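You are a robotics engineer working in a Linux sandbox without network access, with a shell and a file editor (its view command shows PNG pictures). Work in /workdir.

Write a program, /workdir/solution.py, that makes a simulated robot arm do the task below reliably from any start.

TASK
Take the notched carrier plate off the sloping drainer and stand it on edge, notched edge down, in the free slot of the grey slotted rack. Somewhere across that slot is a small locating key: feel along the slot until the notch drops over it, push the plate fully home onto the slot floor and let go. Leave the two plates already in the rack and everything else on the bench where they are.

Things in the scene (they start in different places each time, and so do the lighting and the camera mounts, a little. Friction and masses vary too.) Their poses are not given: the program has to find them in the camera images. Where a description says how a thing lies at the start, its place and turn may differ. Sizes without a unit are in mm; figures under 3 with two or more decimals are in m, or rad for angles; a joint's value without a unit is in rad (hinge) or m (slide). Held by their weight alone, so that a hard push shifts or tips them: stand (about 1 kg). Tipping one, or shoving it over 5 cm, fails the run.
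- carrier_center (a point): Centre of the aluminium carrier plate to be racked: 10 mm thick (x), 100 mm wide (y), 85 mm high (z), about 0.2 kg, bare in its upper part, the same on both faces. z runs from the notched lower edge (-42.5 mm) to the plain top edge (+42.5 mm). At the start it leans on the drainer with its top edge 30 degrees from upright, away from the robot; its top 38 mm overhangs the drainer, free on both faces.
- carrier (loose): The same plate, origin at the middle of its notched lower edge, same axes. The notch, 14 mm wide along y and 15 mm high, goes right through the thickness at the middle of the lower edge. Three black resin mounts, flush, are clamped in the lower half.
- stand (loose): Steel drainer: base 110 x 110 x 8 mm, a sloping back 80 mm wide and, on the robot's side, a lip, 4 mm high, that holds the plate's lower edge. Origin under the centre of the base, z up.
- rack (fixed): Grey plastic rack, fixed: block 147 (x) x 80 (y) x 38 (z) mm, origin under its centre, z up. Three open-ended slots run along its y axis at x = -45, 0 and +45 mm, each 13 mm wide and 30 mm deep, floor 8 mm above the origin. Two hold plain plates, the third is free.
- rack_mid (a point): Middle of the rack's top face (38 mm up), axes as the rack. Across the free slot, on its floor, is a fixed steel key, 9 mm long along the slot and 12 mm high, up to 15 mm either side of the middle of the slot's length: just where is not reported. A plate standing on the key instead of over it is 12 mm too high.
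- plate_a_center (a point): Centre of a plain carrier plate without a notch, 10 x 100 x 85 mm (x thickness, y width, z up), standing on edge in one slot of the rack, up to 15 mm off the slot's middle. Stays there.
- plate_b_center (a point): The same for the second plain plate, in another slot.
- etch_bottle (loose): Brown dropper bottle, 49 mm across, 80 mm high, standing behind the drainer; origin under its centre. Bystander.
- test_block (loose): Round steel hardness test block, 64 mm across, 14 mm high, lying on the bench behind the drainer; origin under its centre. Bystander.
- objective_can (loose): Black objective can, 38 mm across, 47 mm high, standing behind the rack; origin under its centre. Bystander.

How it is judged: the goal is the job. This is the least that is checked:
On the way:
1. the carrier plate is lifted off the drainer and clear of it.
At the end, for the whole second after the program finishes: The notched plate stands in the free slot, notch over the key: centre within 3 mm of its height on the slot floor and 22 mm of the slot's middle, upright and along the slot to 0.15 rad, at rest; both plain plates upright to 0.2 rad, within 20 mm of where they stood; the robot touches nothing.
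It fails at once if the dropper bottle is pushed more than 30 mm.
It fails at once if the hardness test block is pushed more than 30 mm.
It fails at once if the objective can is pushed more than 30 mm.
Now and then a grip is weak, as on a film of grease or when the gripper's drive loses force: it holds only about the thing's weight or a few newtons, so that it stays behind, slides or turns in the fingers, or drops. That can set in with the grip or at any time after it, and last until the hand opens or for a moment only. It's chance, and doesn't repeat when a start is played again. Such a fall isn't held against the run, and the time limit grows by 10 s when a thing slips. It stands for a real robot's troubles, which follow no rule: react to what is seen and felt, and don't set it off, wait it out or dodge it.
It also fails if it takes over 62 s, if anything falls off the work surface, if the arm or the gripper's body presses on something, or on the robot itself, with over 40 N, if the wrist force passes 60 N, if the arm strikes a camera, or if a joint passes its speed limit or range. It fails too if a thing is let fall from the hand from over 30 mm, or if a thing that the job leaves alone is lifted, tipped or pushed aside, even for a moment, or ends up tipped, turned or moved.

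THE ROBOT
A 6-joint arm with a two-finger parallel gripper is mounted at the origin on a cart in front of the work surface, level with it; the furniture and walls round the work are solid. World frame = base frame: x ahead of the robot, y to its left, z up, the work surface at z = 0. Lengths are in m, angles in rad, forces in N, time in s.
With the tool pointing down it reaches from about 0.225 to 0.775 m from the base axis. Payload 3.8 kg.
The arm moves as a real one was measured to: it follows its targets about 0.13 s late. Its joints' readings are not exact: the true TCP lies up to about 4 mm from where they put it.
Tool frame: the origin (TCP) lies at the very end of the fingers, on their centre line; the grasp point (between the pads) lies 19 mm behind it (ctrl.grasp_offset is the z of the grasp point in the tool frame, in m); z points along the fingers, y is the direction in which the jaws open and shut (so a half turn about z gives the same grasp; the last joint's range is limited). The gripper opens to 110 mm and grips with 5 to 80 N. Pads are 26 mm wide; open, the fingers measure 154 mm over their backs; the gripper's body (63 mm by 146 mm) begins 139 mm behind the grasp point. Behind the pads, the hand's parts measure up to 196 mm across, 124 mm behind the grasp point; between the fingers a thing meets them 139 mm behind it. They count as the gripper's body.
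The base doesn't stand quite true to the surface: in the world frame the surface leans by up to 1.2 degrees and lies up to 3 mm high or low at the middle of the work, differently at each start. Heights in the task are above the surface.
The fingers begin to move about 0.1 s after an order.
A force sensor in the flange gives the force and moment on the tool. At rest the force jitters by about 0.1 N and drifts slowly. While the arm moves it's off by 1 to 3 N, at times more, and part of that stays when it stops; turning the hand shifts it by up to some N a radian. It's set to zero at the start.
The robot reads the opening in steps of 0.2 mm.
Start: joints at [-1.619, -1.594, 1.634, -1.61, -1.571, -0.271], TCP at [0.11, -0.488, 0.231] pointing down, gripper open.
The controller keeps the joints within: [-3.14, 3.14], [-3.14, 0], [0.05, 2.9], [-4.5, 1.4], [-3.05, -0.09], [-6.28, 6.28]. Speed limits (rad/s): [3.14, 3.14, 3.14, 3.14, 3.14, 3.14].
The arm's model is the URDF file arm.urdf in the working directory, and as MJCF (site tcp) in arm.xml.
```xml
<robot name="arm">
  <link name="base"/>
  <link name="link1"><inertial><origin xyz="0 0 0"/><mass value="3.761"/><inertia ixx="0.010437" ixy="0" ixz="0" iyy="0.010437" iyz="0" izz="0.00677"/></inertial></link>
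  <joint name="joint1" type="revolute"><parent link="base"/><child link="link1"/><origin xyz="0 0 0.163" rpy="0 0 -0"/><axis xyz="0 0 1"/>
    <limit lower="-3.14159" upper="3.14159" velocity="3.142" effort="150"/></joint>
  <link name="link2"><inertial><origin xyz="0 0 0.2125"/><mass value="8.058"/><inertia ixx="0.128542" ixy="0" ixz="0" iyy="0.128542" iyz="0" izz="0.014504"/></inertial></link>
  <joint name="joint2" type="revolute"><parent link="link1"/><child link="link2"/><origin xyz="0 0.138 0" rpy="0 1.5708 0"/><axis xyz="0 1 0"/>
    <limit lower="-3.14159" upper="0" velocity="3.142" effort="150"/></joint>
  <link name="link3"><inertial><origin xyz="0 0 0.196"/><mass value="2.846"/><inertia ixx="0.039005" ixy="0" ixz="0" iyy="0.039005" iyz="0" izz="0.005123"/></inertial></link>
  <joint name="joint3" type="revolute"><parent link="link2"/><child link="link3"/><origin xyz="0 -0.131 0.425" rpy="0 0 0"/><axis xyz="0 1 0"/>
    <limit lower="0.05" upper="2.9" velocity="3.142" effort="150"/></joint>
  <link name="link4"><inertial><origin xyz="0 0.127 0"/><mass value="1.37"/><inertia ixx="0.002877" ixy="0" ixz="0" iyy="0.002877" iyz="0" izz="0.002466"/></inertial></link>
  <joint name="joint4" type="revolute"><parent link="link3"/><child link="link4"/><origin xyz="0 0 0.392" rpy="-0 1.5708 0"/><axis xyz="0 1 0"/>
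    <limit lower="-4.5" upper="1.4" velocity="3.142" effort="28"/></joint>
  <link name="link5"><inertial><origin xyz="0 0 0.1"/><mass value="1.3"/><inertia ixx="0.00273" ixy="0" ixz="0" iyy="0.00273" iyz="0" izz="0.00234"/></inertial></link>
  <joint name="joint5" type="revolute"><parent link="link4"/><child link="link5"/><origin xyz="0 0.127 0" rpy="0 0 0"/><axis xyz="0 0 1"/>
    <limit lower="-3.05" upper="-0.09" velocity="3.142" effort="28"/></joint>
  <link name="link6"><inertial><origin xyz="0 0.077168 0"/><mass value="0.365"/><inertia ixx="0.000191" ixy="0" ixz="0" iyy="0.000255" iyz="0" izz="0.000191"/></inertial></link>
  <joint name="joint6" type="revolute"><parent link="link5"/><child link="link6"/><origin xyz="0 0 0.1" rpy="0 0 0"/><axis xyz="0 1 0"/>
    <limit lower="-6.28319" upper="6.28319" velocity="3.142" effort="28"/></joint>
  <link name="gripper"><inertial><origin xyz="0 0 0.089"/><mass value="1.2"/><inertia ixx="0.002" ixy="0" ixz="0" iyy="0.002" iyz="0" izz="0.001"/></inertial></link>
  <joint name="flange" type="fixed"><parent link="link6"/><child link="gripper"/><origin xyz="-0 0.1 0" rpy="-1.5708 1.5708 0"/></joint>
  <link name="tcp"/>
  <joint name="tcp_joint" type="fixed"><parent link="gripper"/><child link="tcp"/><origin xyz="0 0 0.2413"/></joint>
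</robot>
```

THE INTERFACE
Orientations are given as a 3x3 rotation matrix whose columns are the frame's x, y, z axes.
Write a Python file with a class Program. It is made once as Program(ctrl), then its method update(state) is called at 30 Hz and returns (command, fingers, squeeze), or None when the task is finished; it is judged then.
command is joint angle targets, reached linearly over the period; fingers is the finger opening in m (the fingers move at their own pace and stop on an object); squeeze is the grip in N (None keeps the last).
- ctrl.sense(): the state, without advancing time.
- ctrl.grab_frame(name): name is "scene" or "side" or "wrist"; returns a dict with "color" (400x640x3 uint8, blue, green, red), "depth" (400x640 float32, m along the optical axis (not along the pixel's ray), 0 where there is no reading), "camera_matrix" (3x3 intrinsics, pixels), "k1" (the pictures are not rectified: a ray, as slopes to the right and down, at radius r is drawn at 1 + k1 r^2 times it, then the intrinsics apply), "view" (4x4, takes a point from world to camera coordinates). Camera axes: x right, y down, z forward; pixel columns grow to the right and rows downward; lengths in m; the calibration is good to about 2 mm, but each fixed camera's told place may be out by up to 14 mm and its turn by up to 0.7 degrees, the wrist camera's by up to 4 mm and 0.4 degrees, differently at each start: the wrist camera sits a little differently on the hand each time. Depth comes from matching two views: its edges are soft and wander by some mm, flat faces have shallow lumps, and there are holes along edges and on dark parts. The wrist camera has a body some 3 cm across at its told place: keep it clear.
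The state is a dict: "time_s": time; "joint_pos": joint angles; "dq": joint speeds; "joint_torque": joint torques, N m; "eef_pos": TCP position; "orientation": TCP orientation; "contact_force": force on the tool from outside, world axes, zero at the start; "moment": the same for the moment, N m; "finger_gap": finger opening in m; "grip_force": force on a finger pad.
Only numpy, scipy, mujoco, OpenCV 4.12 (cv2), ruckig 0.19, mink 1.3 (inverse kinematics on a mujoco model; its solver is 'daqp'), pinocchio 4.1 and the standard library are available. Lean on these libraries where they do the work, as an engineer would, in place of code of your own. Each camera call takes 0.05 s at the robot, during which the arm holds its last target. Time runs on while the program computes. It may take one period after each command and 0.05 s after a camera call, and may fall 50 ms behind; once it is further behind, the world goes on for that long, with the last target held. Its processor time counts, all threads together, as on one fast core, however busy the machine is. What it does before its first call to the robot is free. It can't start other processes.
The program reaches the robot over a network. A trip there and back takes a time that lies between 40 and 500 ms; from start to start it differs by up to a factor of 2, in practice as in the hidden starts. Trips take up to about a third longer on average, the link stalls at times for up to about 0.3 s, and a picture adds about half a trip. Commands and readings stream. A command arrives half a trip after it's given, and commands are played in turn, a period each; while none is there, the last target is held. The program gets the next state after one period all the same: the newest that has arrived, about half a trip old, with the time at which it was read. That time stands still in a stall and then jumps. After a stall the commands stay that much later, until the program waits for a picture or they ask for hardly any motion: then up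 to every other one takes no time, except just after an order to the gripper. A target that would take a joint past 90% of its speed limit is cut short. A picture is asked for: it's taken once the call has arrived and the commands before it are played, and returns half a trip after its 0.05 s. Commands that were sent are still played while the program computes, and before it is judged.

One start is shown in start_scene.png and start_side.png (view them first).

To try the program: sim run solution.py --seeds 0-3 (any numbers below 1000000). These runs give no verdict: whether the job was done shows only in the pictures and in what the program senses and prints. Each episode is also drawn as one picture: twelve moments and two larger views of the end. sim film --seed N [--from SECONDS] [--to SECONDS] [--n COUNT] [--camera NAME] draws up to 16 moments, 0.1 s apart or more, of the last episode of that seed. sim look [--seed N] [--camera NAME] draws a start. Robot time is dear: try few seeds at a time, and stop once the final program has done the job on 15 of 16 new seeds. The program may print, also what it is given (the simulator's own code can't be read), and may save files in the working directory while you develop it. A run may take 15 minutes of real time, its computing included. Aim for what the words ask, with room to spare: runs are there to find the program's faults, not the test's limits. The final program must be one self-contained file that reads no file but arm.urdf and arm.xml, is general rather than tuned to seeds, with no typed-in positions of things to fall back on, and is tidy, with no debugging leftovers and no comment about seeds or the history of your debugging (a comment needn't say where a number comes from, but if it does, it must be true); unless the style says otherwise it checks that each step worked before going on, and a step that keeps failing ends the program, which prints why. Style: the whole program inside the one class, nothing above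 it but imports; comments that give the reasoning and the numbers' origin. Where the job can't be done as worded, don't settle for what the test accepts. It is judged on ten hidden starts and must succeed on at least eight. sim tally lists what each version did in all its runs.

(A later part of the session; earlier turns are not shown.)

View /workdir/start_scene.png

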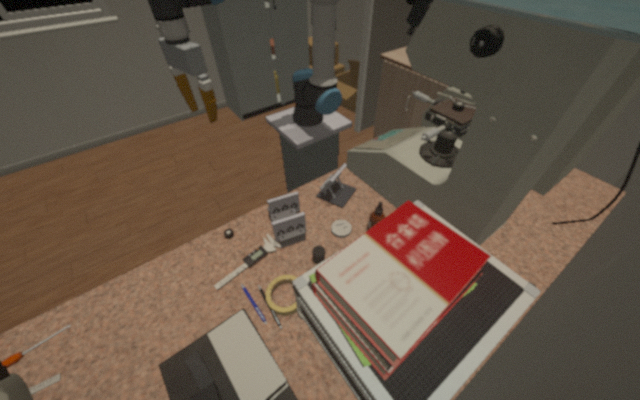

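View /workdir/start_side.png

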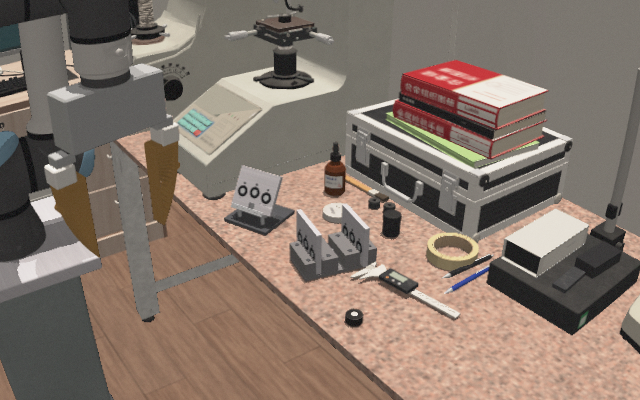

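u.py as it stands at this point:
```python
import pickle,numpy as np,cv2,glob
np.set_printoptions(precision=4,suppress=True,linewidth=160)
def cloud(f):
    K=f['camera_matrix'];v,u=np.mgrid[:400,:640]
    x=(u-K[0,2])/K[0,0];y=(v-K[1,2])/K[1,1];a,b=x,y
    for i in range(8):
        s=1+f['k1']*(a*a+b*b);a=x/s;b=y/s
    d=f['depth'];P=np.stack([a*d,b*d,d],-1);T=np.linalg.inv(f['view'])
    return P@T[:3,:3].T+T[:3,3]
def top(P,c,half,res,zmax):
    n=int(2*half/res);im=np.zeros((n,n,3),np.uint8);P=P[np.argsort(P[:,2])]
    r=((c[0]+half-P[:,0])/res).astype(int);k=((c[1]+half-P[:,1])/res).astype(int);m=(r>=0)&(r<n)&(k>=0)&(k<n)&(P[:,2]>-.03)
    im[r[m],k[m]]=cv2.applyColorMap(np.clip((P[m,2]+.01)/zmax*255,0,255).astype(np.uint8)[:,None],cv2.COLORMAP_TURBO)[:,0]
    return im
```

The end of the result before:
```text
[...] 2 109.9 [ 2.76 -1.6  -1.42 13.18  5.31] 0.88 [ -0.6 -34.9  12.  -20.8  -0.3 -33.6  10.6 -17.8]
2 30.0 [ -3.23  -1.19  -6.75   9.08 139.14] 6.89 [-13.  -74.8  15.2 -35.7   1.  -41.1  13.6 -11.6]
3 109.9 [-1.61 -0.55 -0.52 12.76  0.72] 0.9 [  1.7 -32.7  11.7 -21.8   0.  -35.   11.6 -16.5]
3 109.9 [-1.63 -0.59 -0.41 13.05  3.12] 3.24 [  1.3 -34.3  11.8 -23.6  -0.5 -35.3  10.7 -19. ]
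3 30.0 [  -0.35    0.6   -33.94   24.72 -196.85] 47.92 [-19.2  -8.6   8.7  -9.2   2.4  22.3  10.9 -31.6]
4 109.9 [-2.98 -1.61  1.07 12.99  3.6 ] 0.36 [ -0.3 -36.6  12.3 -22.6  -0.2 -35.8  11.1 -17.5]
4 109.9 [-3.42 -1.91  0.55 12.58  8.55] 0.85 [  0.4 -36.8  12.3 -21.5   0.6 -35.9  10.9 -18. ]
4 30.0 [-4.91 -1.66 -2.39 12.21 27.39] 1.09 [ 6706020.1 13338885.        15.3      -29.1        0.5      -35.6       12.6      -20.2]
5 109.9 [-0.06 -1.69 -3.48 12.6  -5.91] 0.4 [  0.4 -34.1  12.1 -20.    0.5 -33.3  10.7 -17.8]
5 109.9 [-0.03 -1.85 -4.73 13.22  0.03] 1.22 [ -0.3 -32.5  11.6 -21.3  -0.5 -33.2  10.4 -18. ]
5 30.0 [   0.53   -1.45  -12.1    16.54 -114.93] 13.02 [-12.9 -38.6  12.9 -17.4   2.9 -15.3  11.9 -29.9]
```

```bash
cd /workdir; cat > per.py <<'E'
import itertools
from types import SimpleNamespace

import cv2
import mink
import mujoco
import numpy as np
import ruckig
from scipy.optimize import least_squares
from scipy.spatial.transform import Rotation


class Program:
    # ---- sizes from the task description (m) ----
    PLATE = np.array([0.005, 0.050, 0.0425])      # half sizes
    LEAN = np.radians(30)
    SLOTS = (-0.045, 0.0, 0.045)
    SLOT_HALF, FLOOR, RACK_TOP = 0.0065, 0.008, 0.038
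    RACK_HALF = (0.0735, 0.040)
    KEY_HEIGHT, KEY_RANGE = 0.012, 0.015
    PAD_HALF = 0.013
    REACH = (0.225, 0.775)
    FINGER_TAPER = 0.59       # thickness per length near the tip, measured in wrist pictures

    # ------------------------------------------------------------------ geometry
    @staticmethod
    def pose(p=(0, 0, 0), rotvec=(0, 0, 0)):
        T = np.eye(4)
        T[:3, :3] = cv2.Rodrigues(np.asarray(rotvec, float))[0]
        T[:3, 3] = p
        return T

    @staticmethod
    def apply(T, points):
        return np.asarray(points) @ T[:3, :3].T + T[:3, 3]

    @staticmethod
    def difference(A, B):
        """Shift and turn from A to B, in A's axes."""
        D = np.linalg.inv(A) @ B
        return np.r_[D[:3, 3], cv2.Rodrigues(D[:3, :3])[0].ravel()]

    # ------------------------------------------------------------------ pictures
    def make_shot(self, name, frame, camera):
        K, k1, depth = frame["camera_matrix"], frame["k1"], frame["depth"]
        if name not in self.rays:
            v, u = np.mgrid[:depth.shape[0], :depth.shape[1]].astype(np.float32)
            drawn = np.dstack([(u - K[0, 2]) / K[0, 0], (v - K[1, 2]) / K[1, 1]]).astype(np.float32)
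            r2, scale = (drawn ** 2).sum(2), 1
            for _ in range(8):
                scale = 1 + np.float32(k1) * r2 / scale ** 2
            self.rays[name] = np.dstack([drawn / scale[..., None], np.ones_like(u)])
        b, g, r = cv2.split(frame["color"].astype(np.float32) + 4)
        # Colour ratios don't change in a shadow: "pink" parts grey things from the bench,
        # "yellow" parts the fingers from everything else.
        return SimpleNamespace(
            K=K, k1=k1, camera=camera, depth=depth, color=frame["color"],
            points=cv2.transform(self.rays[name] * depth[..., None], camera[:3]),
            filled=np.where(depth > 0, depth, cv2.medianBlur(depth, 5)),
            pink=(r - b) / (r + b), yellow=(g - b) / (g + b), light=np.log(b + g + r))

    def project(self, shot, points):
        c = (points - shot.camera[:3, 3]) @ shot.camera[:3, :3]
        ray = c[..., :2] / c[..., 2:]
        ray = ray * (1 + shot.k1 * (ray ** 2).sum(-1, keepdims=True))
        return ray * np.diag(shot.K)[:2] + shot.K[:2, 2], c[..., 2]

    @staticmethod
    def sample(image, uv, smooth=False):
        flat = uv.reshape(1, -1, 2).astype(np.float32)
        values = cv2.remap(image, flat, None, cv2.INTER_LINEAR if smooth else cv2.INTER_NEAREST)
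        return values.reshape(uv.shape[:-1] + image.shape[2:])

    def bench_frame(self, shot):
        """Frame whose z = 0 plane is the bench as this picture shows it."""
        P = shot.points[::6, ::6][shot.depth[::6, ::6] > 0].astype(float)
        P = P[(abs(P[:, 2]) < 0.05) & (np.hypot(P[:, 0], P[:, 1]) < self.REACH[1] + 0.1)]
        A = np.c_[P[:, :2], np.ones(len(P))]
        c = np.array([0, 0, np.median(P[:, 2])])
        for band in (0.015, 0.010, 0.006, 0.004, 0.003):
            near = abs(P[:, 2] - A @ c) < band
            c = np.linalg.lstsq(A[near], P[near, 2], rcond=None)[0]
        return self.pose((0, 0, c[2]), (c[1], -c[0], 0))

    # ------------------------------------------------------------------ coarse search
    def search(self, shot, bench, templates, band, cell, near=None):
        """Best (score, template index, pose) of height templates over place and turn.

        A template is rows of x, y, height round a point whose height lies in `band`."""
        P = self.apply(np.linalg.inv(bench), shot.points[shot.depth > 0][::1 if cell < .004 else 1])
        size = self.REACH[1] + 0.15
        P = P[(abs(P[:, 0]) < size) & (abs(P[:, 1]) < size) & (P[:, 2] < 0.2)]
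        if near is not None:
            P = P[np.hypot(*(P[:, :2] - near[:2]).T) < 0.22]
        n = int(2 * size / cell) + 1
        heights = np.full(n * n, -9, np.float32)
        np.maximum.at(heights, ((P[:, :2] + size) / cell).astype(int) @ [n, 1], P[:, 2].astype(np.float32))
        spots = np.flatnonzero((heights > band[0]) & (heights < band[1]))
        xy = (np.c_[spots // n, spots % n] + 0.5) * cell - size
        radius = np.hypot(*xy.T)
        keep = (radius > self.REACH[0]) & (radius < self.REACH[1])
        if near is not None:
            keep &= np.hypot(*(xy - near[:2]).T) < 0.09
        spots, xy = spots[keep], xy[keep]
        best = (0.0, 0, None)
        for index, rows in enumerate(templates if len(spots) else []):
            for yaw in np.radians(np.arange(0, 360, 8)):
                turned = self.apply(self.pose(rotvec=(0, 0, yaw)), rows)
                seen = heights.take(spots[:, None] + np.rint(turned[:, :2] / cell).astype(int) @ [n, 1], mode="clip")
                fits = 1 - np.minimum(abs(seen - rows[:, 2].astype(np.float32)) * 60, 1.5)
                score = np.where(seen == -9, np.float32(0.15), fits).mean(1)      # unseen counts a little
                i = score.argmax()
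                if score[i] > best[0]:
                    best = (score[i], index, bench @ self.pose((*xy[i], 0), (0, 0, yaw)))
        return best

    def search_rack(self, shot, bench, near=None):
        """(score, rack pose, x of the free slot). One end slot always holds a plate: start there."""
        top = self.FLOOR + 2 * self.PLATE[2]
        templates = []
        for other, free in ((0.0, 0.045), (0.045, 0.0)):
            rows = [(x, y, top) for x in (-0.045, other) for y in np.linspace(-0.035, 0.035, 12)]
            rows += [(x, y, self.RACK_TOP) for x in (-0.064, -0.0225, 0.0225, 0.064, free - 0.012, free + 0.012)
                     for y in (-0.032, -0.012, 0.012, 0.032)]
            rows += [(x, y, 0) for x in (-0.064, -0.0225, 0.0225, 0.064) for y in (-0.050, 0.050)]
            rows += [(x, y, 0) for x in (-0.086, 0.086) for y in (-0.025, 0.025)]
            templates.append(np.array(rows) + (0.045, 0, 0))
        # The plate may stand off the middle, but some point of its top edge lies there.
        score, index, T = self.search(shot, bench, templates, (top - 0.015, top + 0.012), 0.004, near)
        return score, None if T is None else T @ self.pose((0.045, 0, 0)), (0.045, 0.0)[index]

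    def search_leaning(self, shot, bench, near=None):
        """(score, pose of the plate's centre) for the plate on the drainer."""
        lean = self.pose((0, 0, 0.008 + 0.0025), (0, self.LEAN, 0)) @ self.pose((0, 0, self.PLATE[2]))
        face = self.apply(lean, [(-0.005, y, z) for y in np.linspace(-0.044, 0.044, 6)
                                 for z in np.linspace(-0.025, 0.040, 6)])
        ridge = self.apply(lean, (-0.005, 0, 0.040))
        beside = [(x, y, 0.003) for x in (0.0, 0.015, 0.030) for y in (-0.060, 0.060)]
        ends = [(x, y, 0.003) for x in (-0.030, 0.065) for y in (-0.03, 0, 0.03)]
        rows = np.vstack([face, beside, ends]) - (ridge[0], 0, 0)
        score, _, T = self.search(shot, bench, [rows], (ridge[2] - 0.015, ridge[2] + 0.012), 0.004, near)
        return score, None if T is None else T @ self.pose((-ridge[0], 0, 0)) @ lean

    # ------------------------------------------------------------------ fine fit
    @staticmethod
    def box_model(boxes):
        """Points on the faces and pieces of the edges of boxes given as (centre, half sizes)."""
        faces, edges, unit = [], [], np.eye(3)
        for centre, half in np.array(boxes):
            for i in range(3):
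                j, k = (i + 1) % 3, (i + 2) % 3
                # Stay 3 mm inside a face, where depth is not blurred by its rim.
                grid = [np.linspace(0.003 - h, h - 0.003, max(2, int(h / 0.004))) for h in half]
                for s, a, b in itertools.product((-1, 1), grid[j], grid[k]):
                    faces.append((centre + s * half[i] * unit[i] + a * unit[j] + b * unit[k], s * unit[i]))
                cuts = np.linspace(0.0015 - half[i], half[i] - 0.0015, max(1, round(half[i] / 0.006)) + 1)
                for s, t, (a, b) in itertools.product((-1, 1), (-1, 1), zip(cuts, cuts[1:])):
                    corner = centre + s * half[j] * unit[j] + t * half[k] * unit[k]
                    edges.append((corner + a * unit[i], corner + b * unit[i], s * unit[j], t * unit[k]))
        return SimpleNamespace(boxes=np.array(boxes), faces=np.array(faces), edges=np.array(edges))

    @staticmethod
    def hidden(boxes, eye, points):
        """Which points lie behind or inside one of the boxes, seen from the eye (slab test)."""
        ray = (points - eye)[:, None] + 1e-9
        a, b = (boxes[:, 0] - boxes[:, 1] + 2e-4 - eye) / ray, (boxes[:, 0] + boxes[:, 1] - 2e-4 - eye) / ray
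        enter, leave = np.minimum(a, b).max(2), np.maximum(a, b).min(2)
        return ((enter < leave) & (enter < 1)).any(1)

    def find_edges(self, shot, T, edges, reach, strength):
        """Look `reach` pixels either side of each edge piece for the greatest outward step.

        Returns the pieces' middles, their outward normals in the picture, where the step lies
        along the normal, and which pieces have one. strength(pixels) must be 1 or more there."""
        along = np.linspace(0, 1, 7)[:, None]
        uv = self.project(shot, self.apply(T, edges[:, None, 0] * (1 - along) + edges[:, None, 1] * along))[0]
        middle = edges[:, :2].mean(1)
        normal = (uv[:, -1] - uv[:, 0])[:, ::-1] * (1, -1)
        length = np.linalg.norm(normal, axis=1, keepdims=True) + 1e-9
        outward = self.project(shot, self.apply(T, middle + 0.001 * (edges[:, 2] + edges[:, 3])))[0] - uv[:, 3]
        normal = normal / length * np.sign((normal * outward).sum(1, keepdims=True))
        steps = np.arange(-reach - 1.5, reach + 1.6, 0.5)
        gain = strength(uv[:, None] + steps[:, None, None] * normal[:, None, None])
        rows = np.arange(len(gain))
        i = gain[:, 1:-1].argmax(1) + 1
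        low, peak, high = gain[rows, i - 1], gain[rows, i], gain[rows, i + 1]
        found = (peak > 1) & (peak > low) & (peak >= high) & (length[:, 0] > 2)
        offset = steps[i + 2] + 0.25 * (low - high) / np.minimum(low - 2 * peak + high, -1e-9)
        return middle, normal, (uv[:, 3] * normal).sum(1) + offset, found

    def step(self, image, uv):
        """Change across 2 pixels, averaged along each edge piece."""
        profile = self.sample(image, uv, smooth=True).mean(2)
        return profile[:, 4:] - profile[:, :-4]

    def depth_step(self, shot, uv):
        depth = self.sample(shot.filled, uv, smooth=True)
        change = np.where((depth[:, 4:] > 0.1) & (depth[:, :-4] > 0.1), depth[:, 4:] - depth[:, :-4], 0)
        return np.median(change, axis=2) / 0.004

    def adjust(self, shot, T, start, slack, faces, edge_sets):
        """One robust least-squares correction of pose T; `slack` ties it loosely to `start`."""
        base = self.difference(start, T)

        def residuals(x):
            M = T @ self.pose(x[:3], x[3:])
            parts = [(base + x) / slack]
            if faces is not None:
                point, normal, seen, sigma = faces
                parts.append((((seen - M[:3, 3]) @ M[:3, :3] - point) * normal).sum(1) / sigma)
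            for middle, normal, place, found, sigma in edge_sets:
                uv = self.project(shot, self.apply(M, middle[found]))[0]
                parts.append(((uv * normal[found]).sum(1) - place[found]) / sigma)
            return np.concatenate(parts)

        def loss(z):        # Cauchy for the measurements, plain squares for the tie
            rho = np.array([np.log1p(z), 1 / (1 + z), np.zeros_like(z)])
            rho[0, :6], rho[1, :6] = z[:6], 1
            return rho

        x = least_squares(residuals, np.zeros(6), loss=loss, x_scale=[1, 1, 1, 20, 20, 20], max_nfev=6).x
        return T @ self.pose(x[:3], x[3:])

    def fit(self, shot, model, start, slack, shade, screens=(), reaches=(12, 6, 3, 2)):
        """Fit a box model: depth on its faces, depth steps and then colour steps on its outline.

        `shade` is the weight of brightness in the colour step, `screens` are boxes that may hide
        the model. Returns the pose and the share of the visible faces that the depth confirms."""
        T, boxes = start, np.array([*model.boxes, *screens])
        for reach in reaches:
            eye = self.apply(np.linalg.inv(T), shot.camera[:3, 3])
            point, normal = model.faces[:, 0], model.faces[:, 1]
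            sight = eye - point
            facing = (sight * normal).sum(1) > 0.3 * np.linalg.norm(sight, axis=1)
            point, normal = point[facing], normal[facing]
            uv, _ = self.project(shot, self.apply(T, point))
            clear = ~self.hidden(boxes, eye, point) & (self.sample(shot.depth, uv) > 0) & ~self.on_finger(shot, uv)
            point, normal, seen = point[clear], normal[clear], self.sample(shot.points, uv)[clear] if len(uv) else point
            if len(point) < 6:
                return start, 0.0
            edges = model.edges
            sight = eye - edges[:, 0]
            edges = edges[((sight * edges[:, 2]).sum(1) > 0) != ((sight * edges[:, 3]).sum(1) > 0)]
            edges = edges[~self.hidden(boxes, eye, edges[:, 0]) & ~self.hidden(boxes, eye, edges[:, 1])]
            uv, _ = self.project(shot, self.apply(T, edges[:, :2]))
            edges = edges[~self.on_finger(shot, uv).any(1) & ((uv > 8) & (uv < (632, 392))).all((1, 2))]
            sets = []
            if len(edges):
                sets.append((*self.find_edges(shot, T, edges, max(reach, 4), lambda uv: self.depth_step(shot, uv)),
                             max(1.5, reach / 3)))
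            if len(edges) and reach <= 3:
                sets.append((*self.find_edges(shot, T, edges, reach, lambda uv: np.hypot(
                    np.maximum(self.step(shot.pink, uv), 0) / 0.08, shade * self.step(shot.light, uv) / 0.15)), 0.5))
            T = self.adjust(shot, T, start, slack, (point, normal, seen, max(0.0015, reach * 0.0004)), sets)
        self.dbg = (T, sets, point)
        gap = ((self.apply(np.linalg.inv(T), seen) - point) * normal).sum(1)
        return T, np.mean(abs(gap) < 0.0025)

    def on_finger(self, shot, uv):
        if not hasattr(shot, "fingers"):
            shot.fingers = cv2.dilate(((cv2.blur(shot.yellow, (3, 3)) > 0.25) & (shot.filled < 0.25)).astype(np.uint8),
                                      np.ones((7, 7), np.uint8))
        return self.sample(shot.fingers, uv) > 0

    def fit_fingers(self, shot, tool, gap):
        """Where the open fingertips appear to be; the offset from `tool` is the camera's error."""
        w, edges = self.PAD_HALF, []
        for s in (-1, 1):
            y = s * gap / 2
            for a, b in ((0.002, 0.008), (0.008, 0.014), (0.014, 0.020)):
                edges += [((a - 0.011, y, 0), (b - 0.011, y, 0), (0, -s, 0), (0, 0, 1)),
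                          ((w, y, -2 * a), (w, y, -2 * b), (0, -s, 0), (1, 0, 0)),
                          ((-w, y + s * self.FINGER_TAPER * a, -a), (-w, y + s * self.FINGER_TAPER * b, -b),
                           (-1, 0, 0), (0, s, self.FINGER_TAPER))]
        T, edges = tool, np.array(edges, float)
        for reach in (14, 8, 3, 2):
            found = self.find_edges(shot, T, edges, reach, lambda uv: -self.step(shot.yellow, uv) / 0.08)
            T = self.adjust(shot, T, tool, np.array([0.01, 0.01, 0.01, 1e-4, 1e-4, 0.005]), None,
                            [(*found, max(0.5, reach / 3))])
        self.dbg = (T, [(*found, 1)], np.zeros((0, 3)))
        return T, found[3].mean()

    def rack_model(self):
        walls = [-self.RACK_HALF[0], *[x + s * self.SLOT_HALF for x in self.SLOTS for s in (-1, 1)], self.RACK_HALF[0]]
        tops = [self.RACK_TOP, self.FLOOR] * 4
        return self.box_model([(((a + b) / 2, 0, h / 2), ((b - a) / 2 + 1e-4, self.RACK_HALF[1], h / 2))
                               for a, b, h in zip(walls, walls[1:], tops)])

    def fit_rack(self, shot, rack, free):
        # The plain plates may stand 15 mm off the middle: blank out all they could cover.
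        screens = [((x, 0, 0.047), (0.008, 0.068, 0.047)) for x in self.SLOTS if x != free]
        return self.fit(shot, self.rack_shape, rack, np.array([0.02, 0.02, 0.01, 3e-4, 3e-4, 0.2]), 0, screens)

    def see_key(self, shot, rack, free):
        """The key's place along the slot, as a bump in the depth of the floor; None if unclear."""
        ys = np.arange(-0.026, 0.0261, 0.0005)
        line = [[(free + x, y, self.FLOOR + 0.7 * self.KEY_HEIGHT) for x in (-0.002, 0, 0.002)] for y in ys]
        uv, _ = self.project(shot, self.apply(rack, line))
        height = self.apply(np.linalg.inv(rack), self.sample(shot.points, uv))[..., 2] - self.FLOOR
        height = np.median(np.where(self.sample(shot.depth, uv) > 0, height, 0), axis=1)
        bump = np.convolve(np.clip(height, 0, self.KEY_HEIGHT), np.ones(19) / 19, "same")
        peak = ys[bump.argmax()]
        on = (abs(ys - peak) < 0.008) & (height > self.KEY_HEIGHT / 2)
        if bump.max() - np.median(bump) < self.KEY_HEIGHT / 2 or not 12 <= on.sum() <= 27:
            return None
        return ys[on].mean()
E
cat > t1.py <<'E'
from u import *
import time,sys
from per import Program
cv2.setNumThreads(1)
p=Program();p.rays={};p.rack_shape=p.rack_model();p.plate_shape=p.box_model([((0,0,0),p.PLATE)])
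def yaw(T):return np.degrees(np.arctan2(T[1,0],T[0,0])).round(2)
def draw(p,s,im):
    T,sets,pt=p.dbg
    for (m,n,pl,fo,sg),col in zip(sets[::-1],((0,255,0),(255,0,0))):
        uv=p.project(s,p.apply(T,m))[0]
        for a,b,c,d in zip(uv,n,pl,fo):
            if d:
                q=a+b*(c-a@b);cv2.line(im,tuple((a*2+.5).round().astype(int)),tuple(((a+(q-a)*5)*2+.5).round().astype(int)),col,1)
            cv2.circle(im,tuple((a*2+.5).round().astype(int)),1,(0,0,255),-1)
if __name__=='__main__':
  rows=[]
  for i in range(6):
    o=pickle.load(open(f'd/a{i}.pkl','rb'));print('---',i)
    for n in ('side','scene'):
        t=time.process_time();s=p.make_shot(n,o[n],np.linalg.inv(o[n]['view']));b=p.bench_frame(s)
        r=p.search_rack(s,b);l=p.search_leaning(s,b)
        print(n,r[0].round(2),r[1][:3,3],yaw(r[1]),r[2],'|',l[0].round(2),l[1][:3,3],yaw(l[1]),round(time.process_time()-t,2))
        if n=='side':r0,l0=r,l
    row=[]
    for k,f in enumerate(o['w'][:2]):
        t=time.process_time()
        st=f['st'];T=np.eye(4);T[:3,:3]=st['orientation'];T[:3,3]=st['eef_pos'];cam=np.linalg.inv(f['view'])
        s=p.make_shot('wrist',f,cam);F,q=p.fit_fingers(s,T,st['finger_gap']);print('fing',(p.difference(T,F)*1e3).round(2),q,round(time.process_time()-t,2))
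        im=cv2.resize(f['color'],None,fx=2,fy=2);draw(p,s,im)
        s=p.make_shot('wrist',f,T@np.linalg.inv(F)@cam);b=p.bench_frame(s)
        r=p.search_rack(s,b,r0[1][:3,3]);t1=time.process_time();R,q=p.fit_rack(s,r[1],r[2]);draw(p,s,im)
        print(' rack',r[0].round(2),r[1][:3,3],yaw(r[1]),r[2],'->',(R[:3,3]*1e3).round(1),yaw(R),R[:2,2],round(q,2),'above',round(np.linalg.inv(b)[2]@R[:,3]*1e3,1),p.see_key(s,R,r[2]),round(t1-t,2),round(time.process_time()-t1,2))
        if k==0:
            l=p.search_leaning(s,b,l0[1][:3,3]);L,q=p.fit(s,p.plate_shape,l[1],np.array([.02,.02,.02,.05,.05,.2]),1);draw(p,s,im)
            print(' plate',l[0].round(2),l[1][:3,3],yaw(l[1]),(np.linalg.inv(b)@L)[:3,3],yaw(L),(np.linalg.inv(b)@L)[2,:3],q)
        row.append(im[:760,350:990])
    rows.append(np.hstack(row))
  cv2.imwrite('m.png',np.vstack([np.hstack(rows[0:2]),np.hstack(rows[2:4])]))
E
OMP_NUM_THREADS=1 OPENBLAS_NUM_THREADS=1 python t1.py
```

View /workdir/m.png

```text
--- 0
side 0.62 [ 0.5009 -0.4364 -0.0049] -168.0 0.045 | 0.56 [ 0.4588 -0.2307  0.0431] -16.21 0.07
scene 0.62 [ 0.5106 -0.4263 -0.0066] -160.0 0.045 | 0.36 [ 0.5603 -0.402   0.0401] -160.4 0.05
fing [ 1.34  2.15 -1.84 -0.   -0.   -2.98] 1.0 0.02
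 rack 0.81 [ 0.5009 -0.4203 -0.0035] -168.0 0.045 -> [ 499.1 -422.4   -2.5] -164.82 [ 0.02   -0.0029] 0.97 above 1.0 0.003250000000000028 0.05 0.02
 plate 0.72 [ 0.4548 -0.2148  0.0453] -16.09 [ 0.4674 -0.2216  0.0725] -16.47 [-0.4952 -0.0018  0.8688] 0.975
fing [ 1.46  2.2  -1.37 -0.   -0.   -3.6 ] 1.0 0.02
 rack 0.7 [ 0.5049 -0.4283 -0.0026] -168.0 0.045 -> [ 499.3 -422.4   -1.5] -164.62 [ 0.0197 -0.0038] 0.91 above 1.0 0.002500000000000027 0.04 0.02
--- 1
side 0.67 [ 0.48   -0.3981 -0.0136] -176.0 0.045 | 0.48 [ 0.5202 -0.245   0.0343] 7.79 0.06
scene 0.59 [ 0.476  -0.3982 -0.0147] -176.0 0.045 | 0.29 [ 0.5231 -0.3799  0.0338] -167.92 0.04
fing [-0.24 -0.49 -2.12 -0.    0.   -3.38] 1.0 0.02
 rack 0.86 [ 0.4681 -0.3942 -0.008 ] -176.0 0.045 -> [ 469.9 -395.1   -7.2] -177.41 [-0.0181 -0.0101] 0.97 above 0.7 0.0017500000000000258 0.04 0.02
 plate 0.65 [ 0.509  -0.2398  0.0416] 16.15 [ 0.5188 -0.2376  0.0595] 15.63 [-0.5145 -0.0049  0.8575] 0.7163120567375887
fing [-0.33 -0.51 -2.61 -0.    0.   -2.76] 1.0 0.01
 rack 0.7 [ 0.4681 -0.4022 -0.0081] -176.0 0.045 -> [ 470. -395.   -7.] -177.67 [-0.0183 -0.01  ] 0.95 above 1.0 None 0.04 0.02
--- 2
side 0.63 [ 0.4963 -0.3674  0.0045] -16.0 0.045 | 0.53 [ 0.5752 -0.2045  0.0566] 32.47 0.06
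scene 0.6 [ 0.4923 -0.3633 -0.0074] -16.0 0.045 | 0.39 [ 0.5596 -0.2044  0.0441] 32.63 0.04
fing [ 2.83 -1.49  0.18  0.    0.    1.54] 1.0 0.02
 rack 0.84 [ 0.4882 -0.3713 -0.0026] -16.0 0.045 -> [ 489.2 -380.1   -2.1] -14.07 [ 0.0039 -0.0164] 0.92 above 0.6 -0.011249999999999986 0.04 0.02
 plate 0.54 [ 0.5589 -0.2141  0.047 ] 24.54 [ 0.5672 -0.2129  0.0537] 27.38 [-0.4794 -0.0002  0.8776] 0.6967213114754098
fing [ 2.56 -1.58 -1.61  0.   -0.    4.45] 1.0 0.02
 rack 0.65 [ 0.4895 -0.3772 -0.0046] -8.0 0.045 -> [ 489.3 -379.7   -3.8] -13.8 [ 0.0039 -0.016 ] 0.96 above 0.8 -0.009999999999999985 0.04 0.02
--- 3
side 0.65 [ 0.5009 -0.4216 -0.0027] 168.0 0.0 | 0.49 [ 0.4862 -0.289   0.0455] -7.92 0.05
scene 0.61 [ 0.5049 -0.4217  0.0127] 168.0 0.0 | 0.33 [ 0.5572 -0.4341  0.0591] 168.24 0.04
fing [-0.93 -0.72  2.38 -0.    0.   -4.19] 1.0 0.02
 rack 0.83 [ 0.5082 -0.4114  0.0001] -16.0 0.0 -> [ 508.6 -414.     1.3] -14.55 [ 0.015 -0.001] 0.96 above 1.2 0.012000000000000035 0.04 0.02
 plate 0.64 [ 0.4901 -0.2729  0.0479] -8.04 [ 0.4988 -0.275   0.0583] -7.93 [-0.4988 -0.0026  0.8667] 0.6549295774647887
fing [-0.97 -0.69  2.08 -0.   -0.   -4.11] 1.0 0.01
 rack 0.74 [ 0.5082 -0.4074  0.0004] -16.0 0.0 -> [ 508.7 -414.     1.2] -13.82 [ 0.0148 -0.001 ] 0.93 above 0.8 0.011250000000000036 0.04 0.02
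--- 4
side 0.67 [ 0.5416 -0.4212  0.0087] -8.0 0.0 | 0.6 [ 0.4297 -0.2558  0.0598] -15.13 0.05
scene 0.63 [ 0.5601 -0.4318 -0.0012] 176.0 0.0 | 0.37 [ 0.4502 -0.2593  0.049 ] -15.62 0.04
fing [-2.99 -1.52  1.03  0.    0.    0.94] 1.0 0.02
 rack 0.84 [ 0.5561 -0.4118 -0.0067] 176.0 0.0 -> [ 552.3 -413.9   -5.7] 172.49 [ 0.0055 -0.0188] 0.91 above 1.0 0.014000000000000037 0.04 0.02
 plate 0.65 [ 0.4342 -0.2475  0.0444] -15.45 [ 0.4472 -0.2588  0.0723] -12.94 [-0.5009 -0.009   0.8654] 1.0
fing [-3.06 -1.8   0.42  0.    0.    4.67] 1.0 0.02
 rack 0.65 [ 0.5561 -0.4198 -0.007 ] 176.0 0.0 -> [ 553.2 -413.2   -6. ] 172.54 [ 0.0054 -0.0193] 0.94 above 0.9 0.013750000000000035 0.04 0.02
--- 5
side 0.63 [ 0.518  -0.399   0.0074] 0.0 0.0 | 0.63 [ 0.459  -0.2329  0.0559] -23.93 0.05
scene 0.65 [ 0.5161 -0.4038  0.0041] 176.0 0.0 | 0.35 [ 0.5691 -0.4004  0.0509] 175.81 0.04
fing [ 0.17 -1.67 -3.75 -0.    0.   -4.46] 1.0 0.02
 rack 0.84 [ 0.508  -0.4078 -0.0006] 176.0 0.0 -> [ 507.  -405.7    0.3] 175.43 [ 0.0169 -0.0077] 0.98 above 0.9 -0.005749999999999981 0.04 0.02
 plate 0.68 [ 0.4434 -0.241   0.0491] -23.99 [ 0.4534 -0.2497  0.0735] -20.93 [-0.5649 -0.0064  0.8251] 0.9591836734693877
fing [ 0.06 -1.76 -4.07 -0.    0.   -3.07] 1.0 0.02
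 rack 0.71 [ 0.504  -0.3998 -0.0004] 176.0 0.0 -> [ 507.6 -405.3    0.4] 175.64 [ 0.0165 -0.0082] 0.97 above 0.9 -0.00474999999999998 0.05 0.02
```

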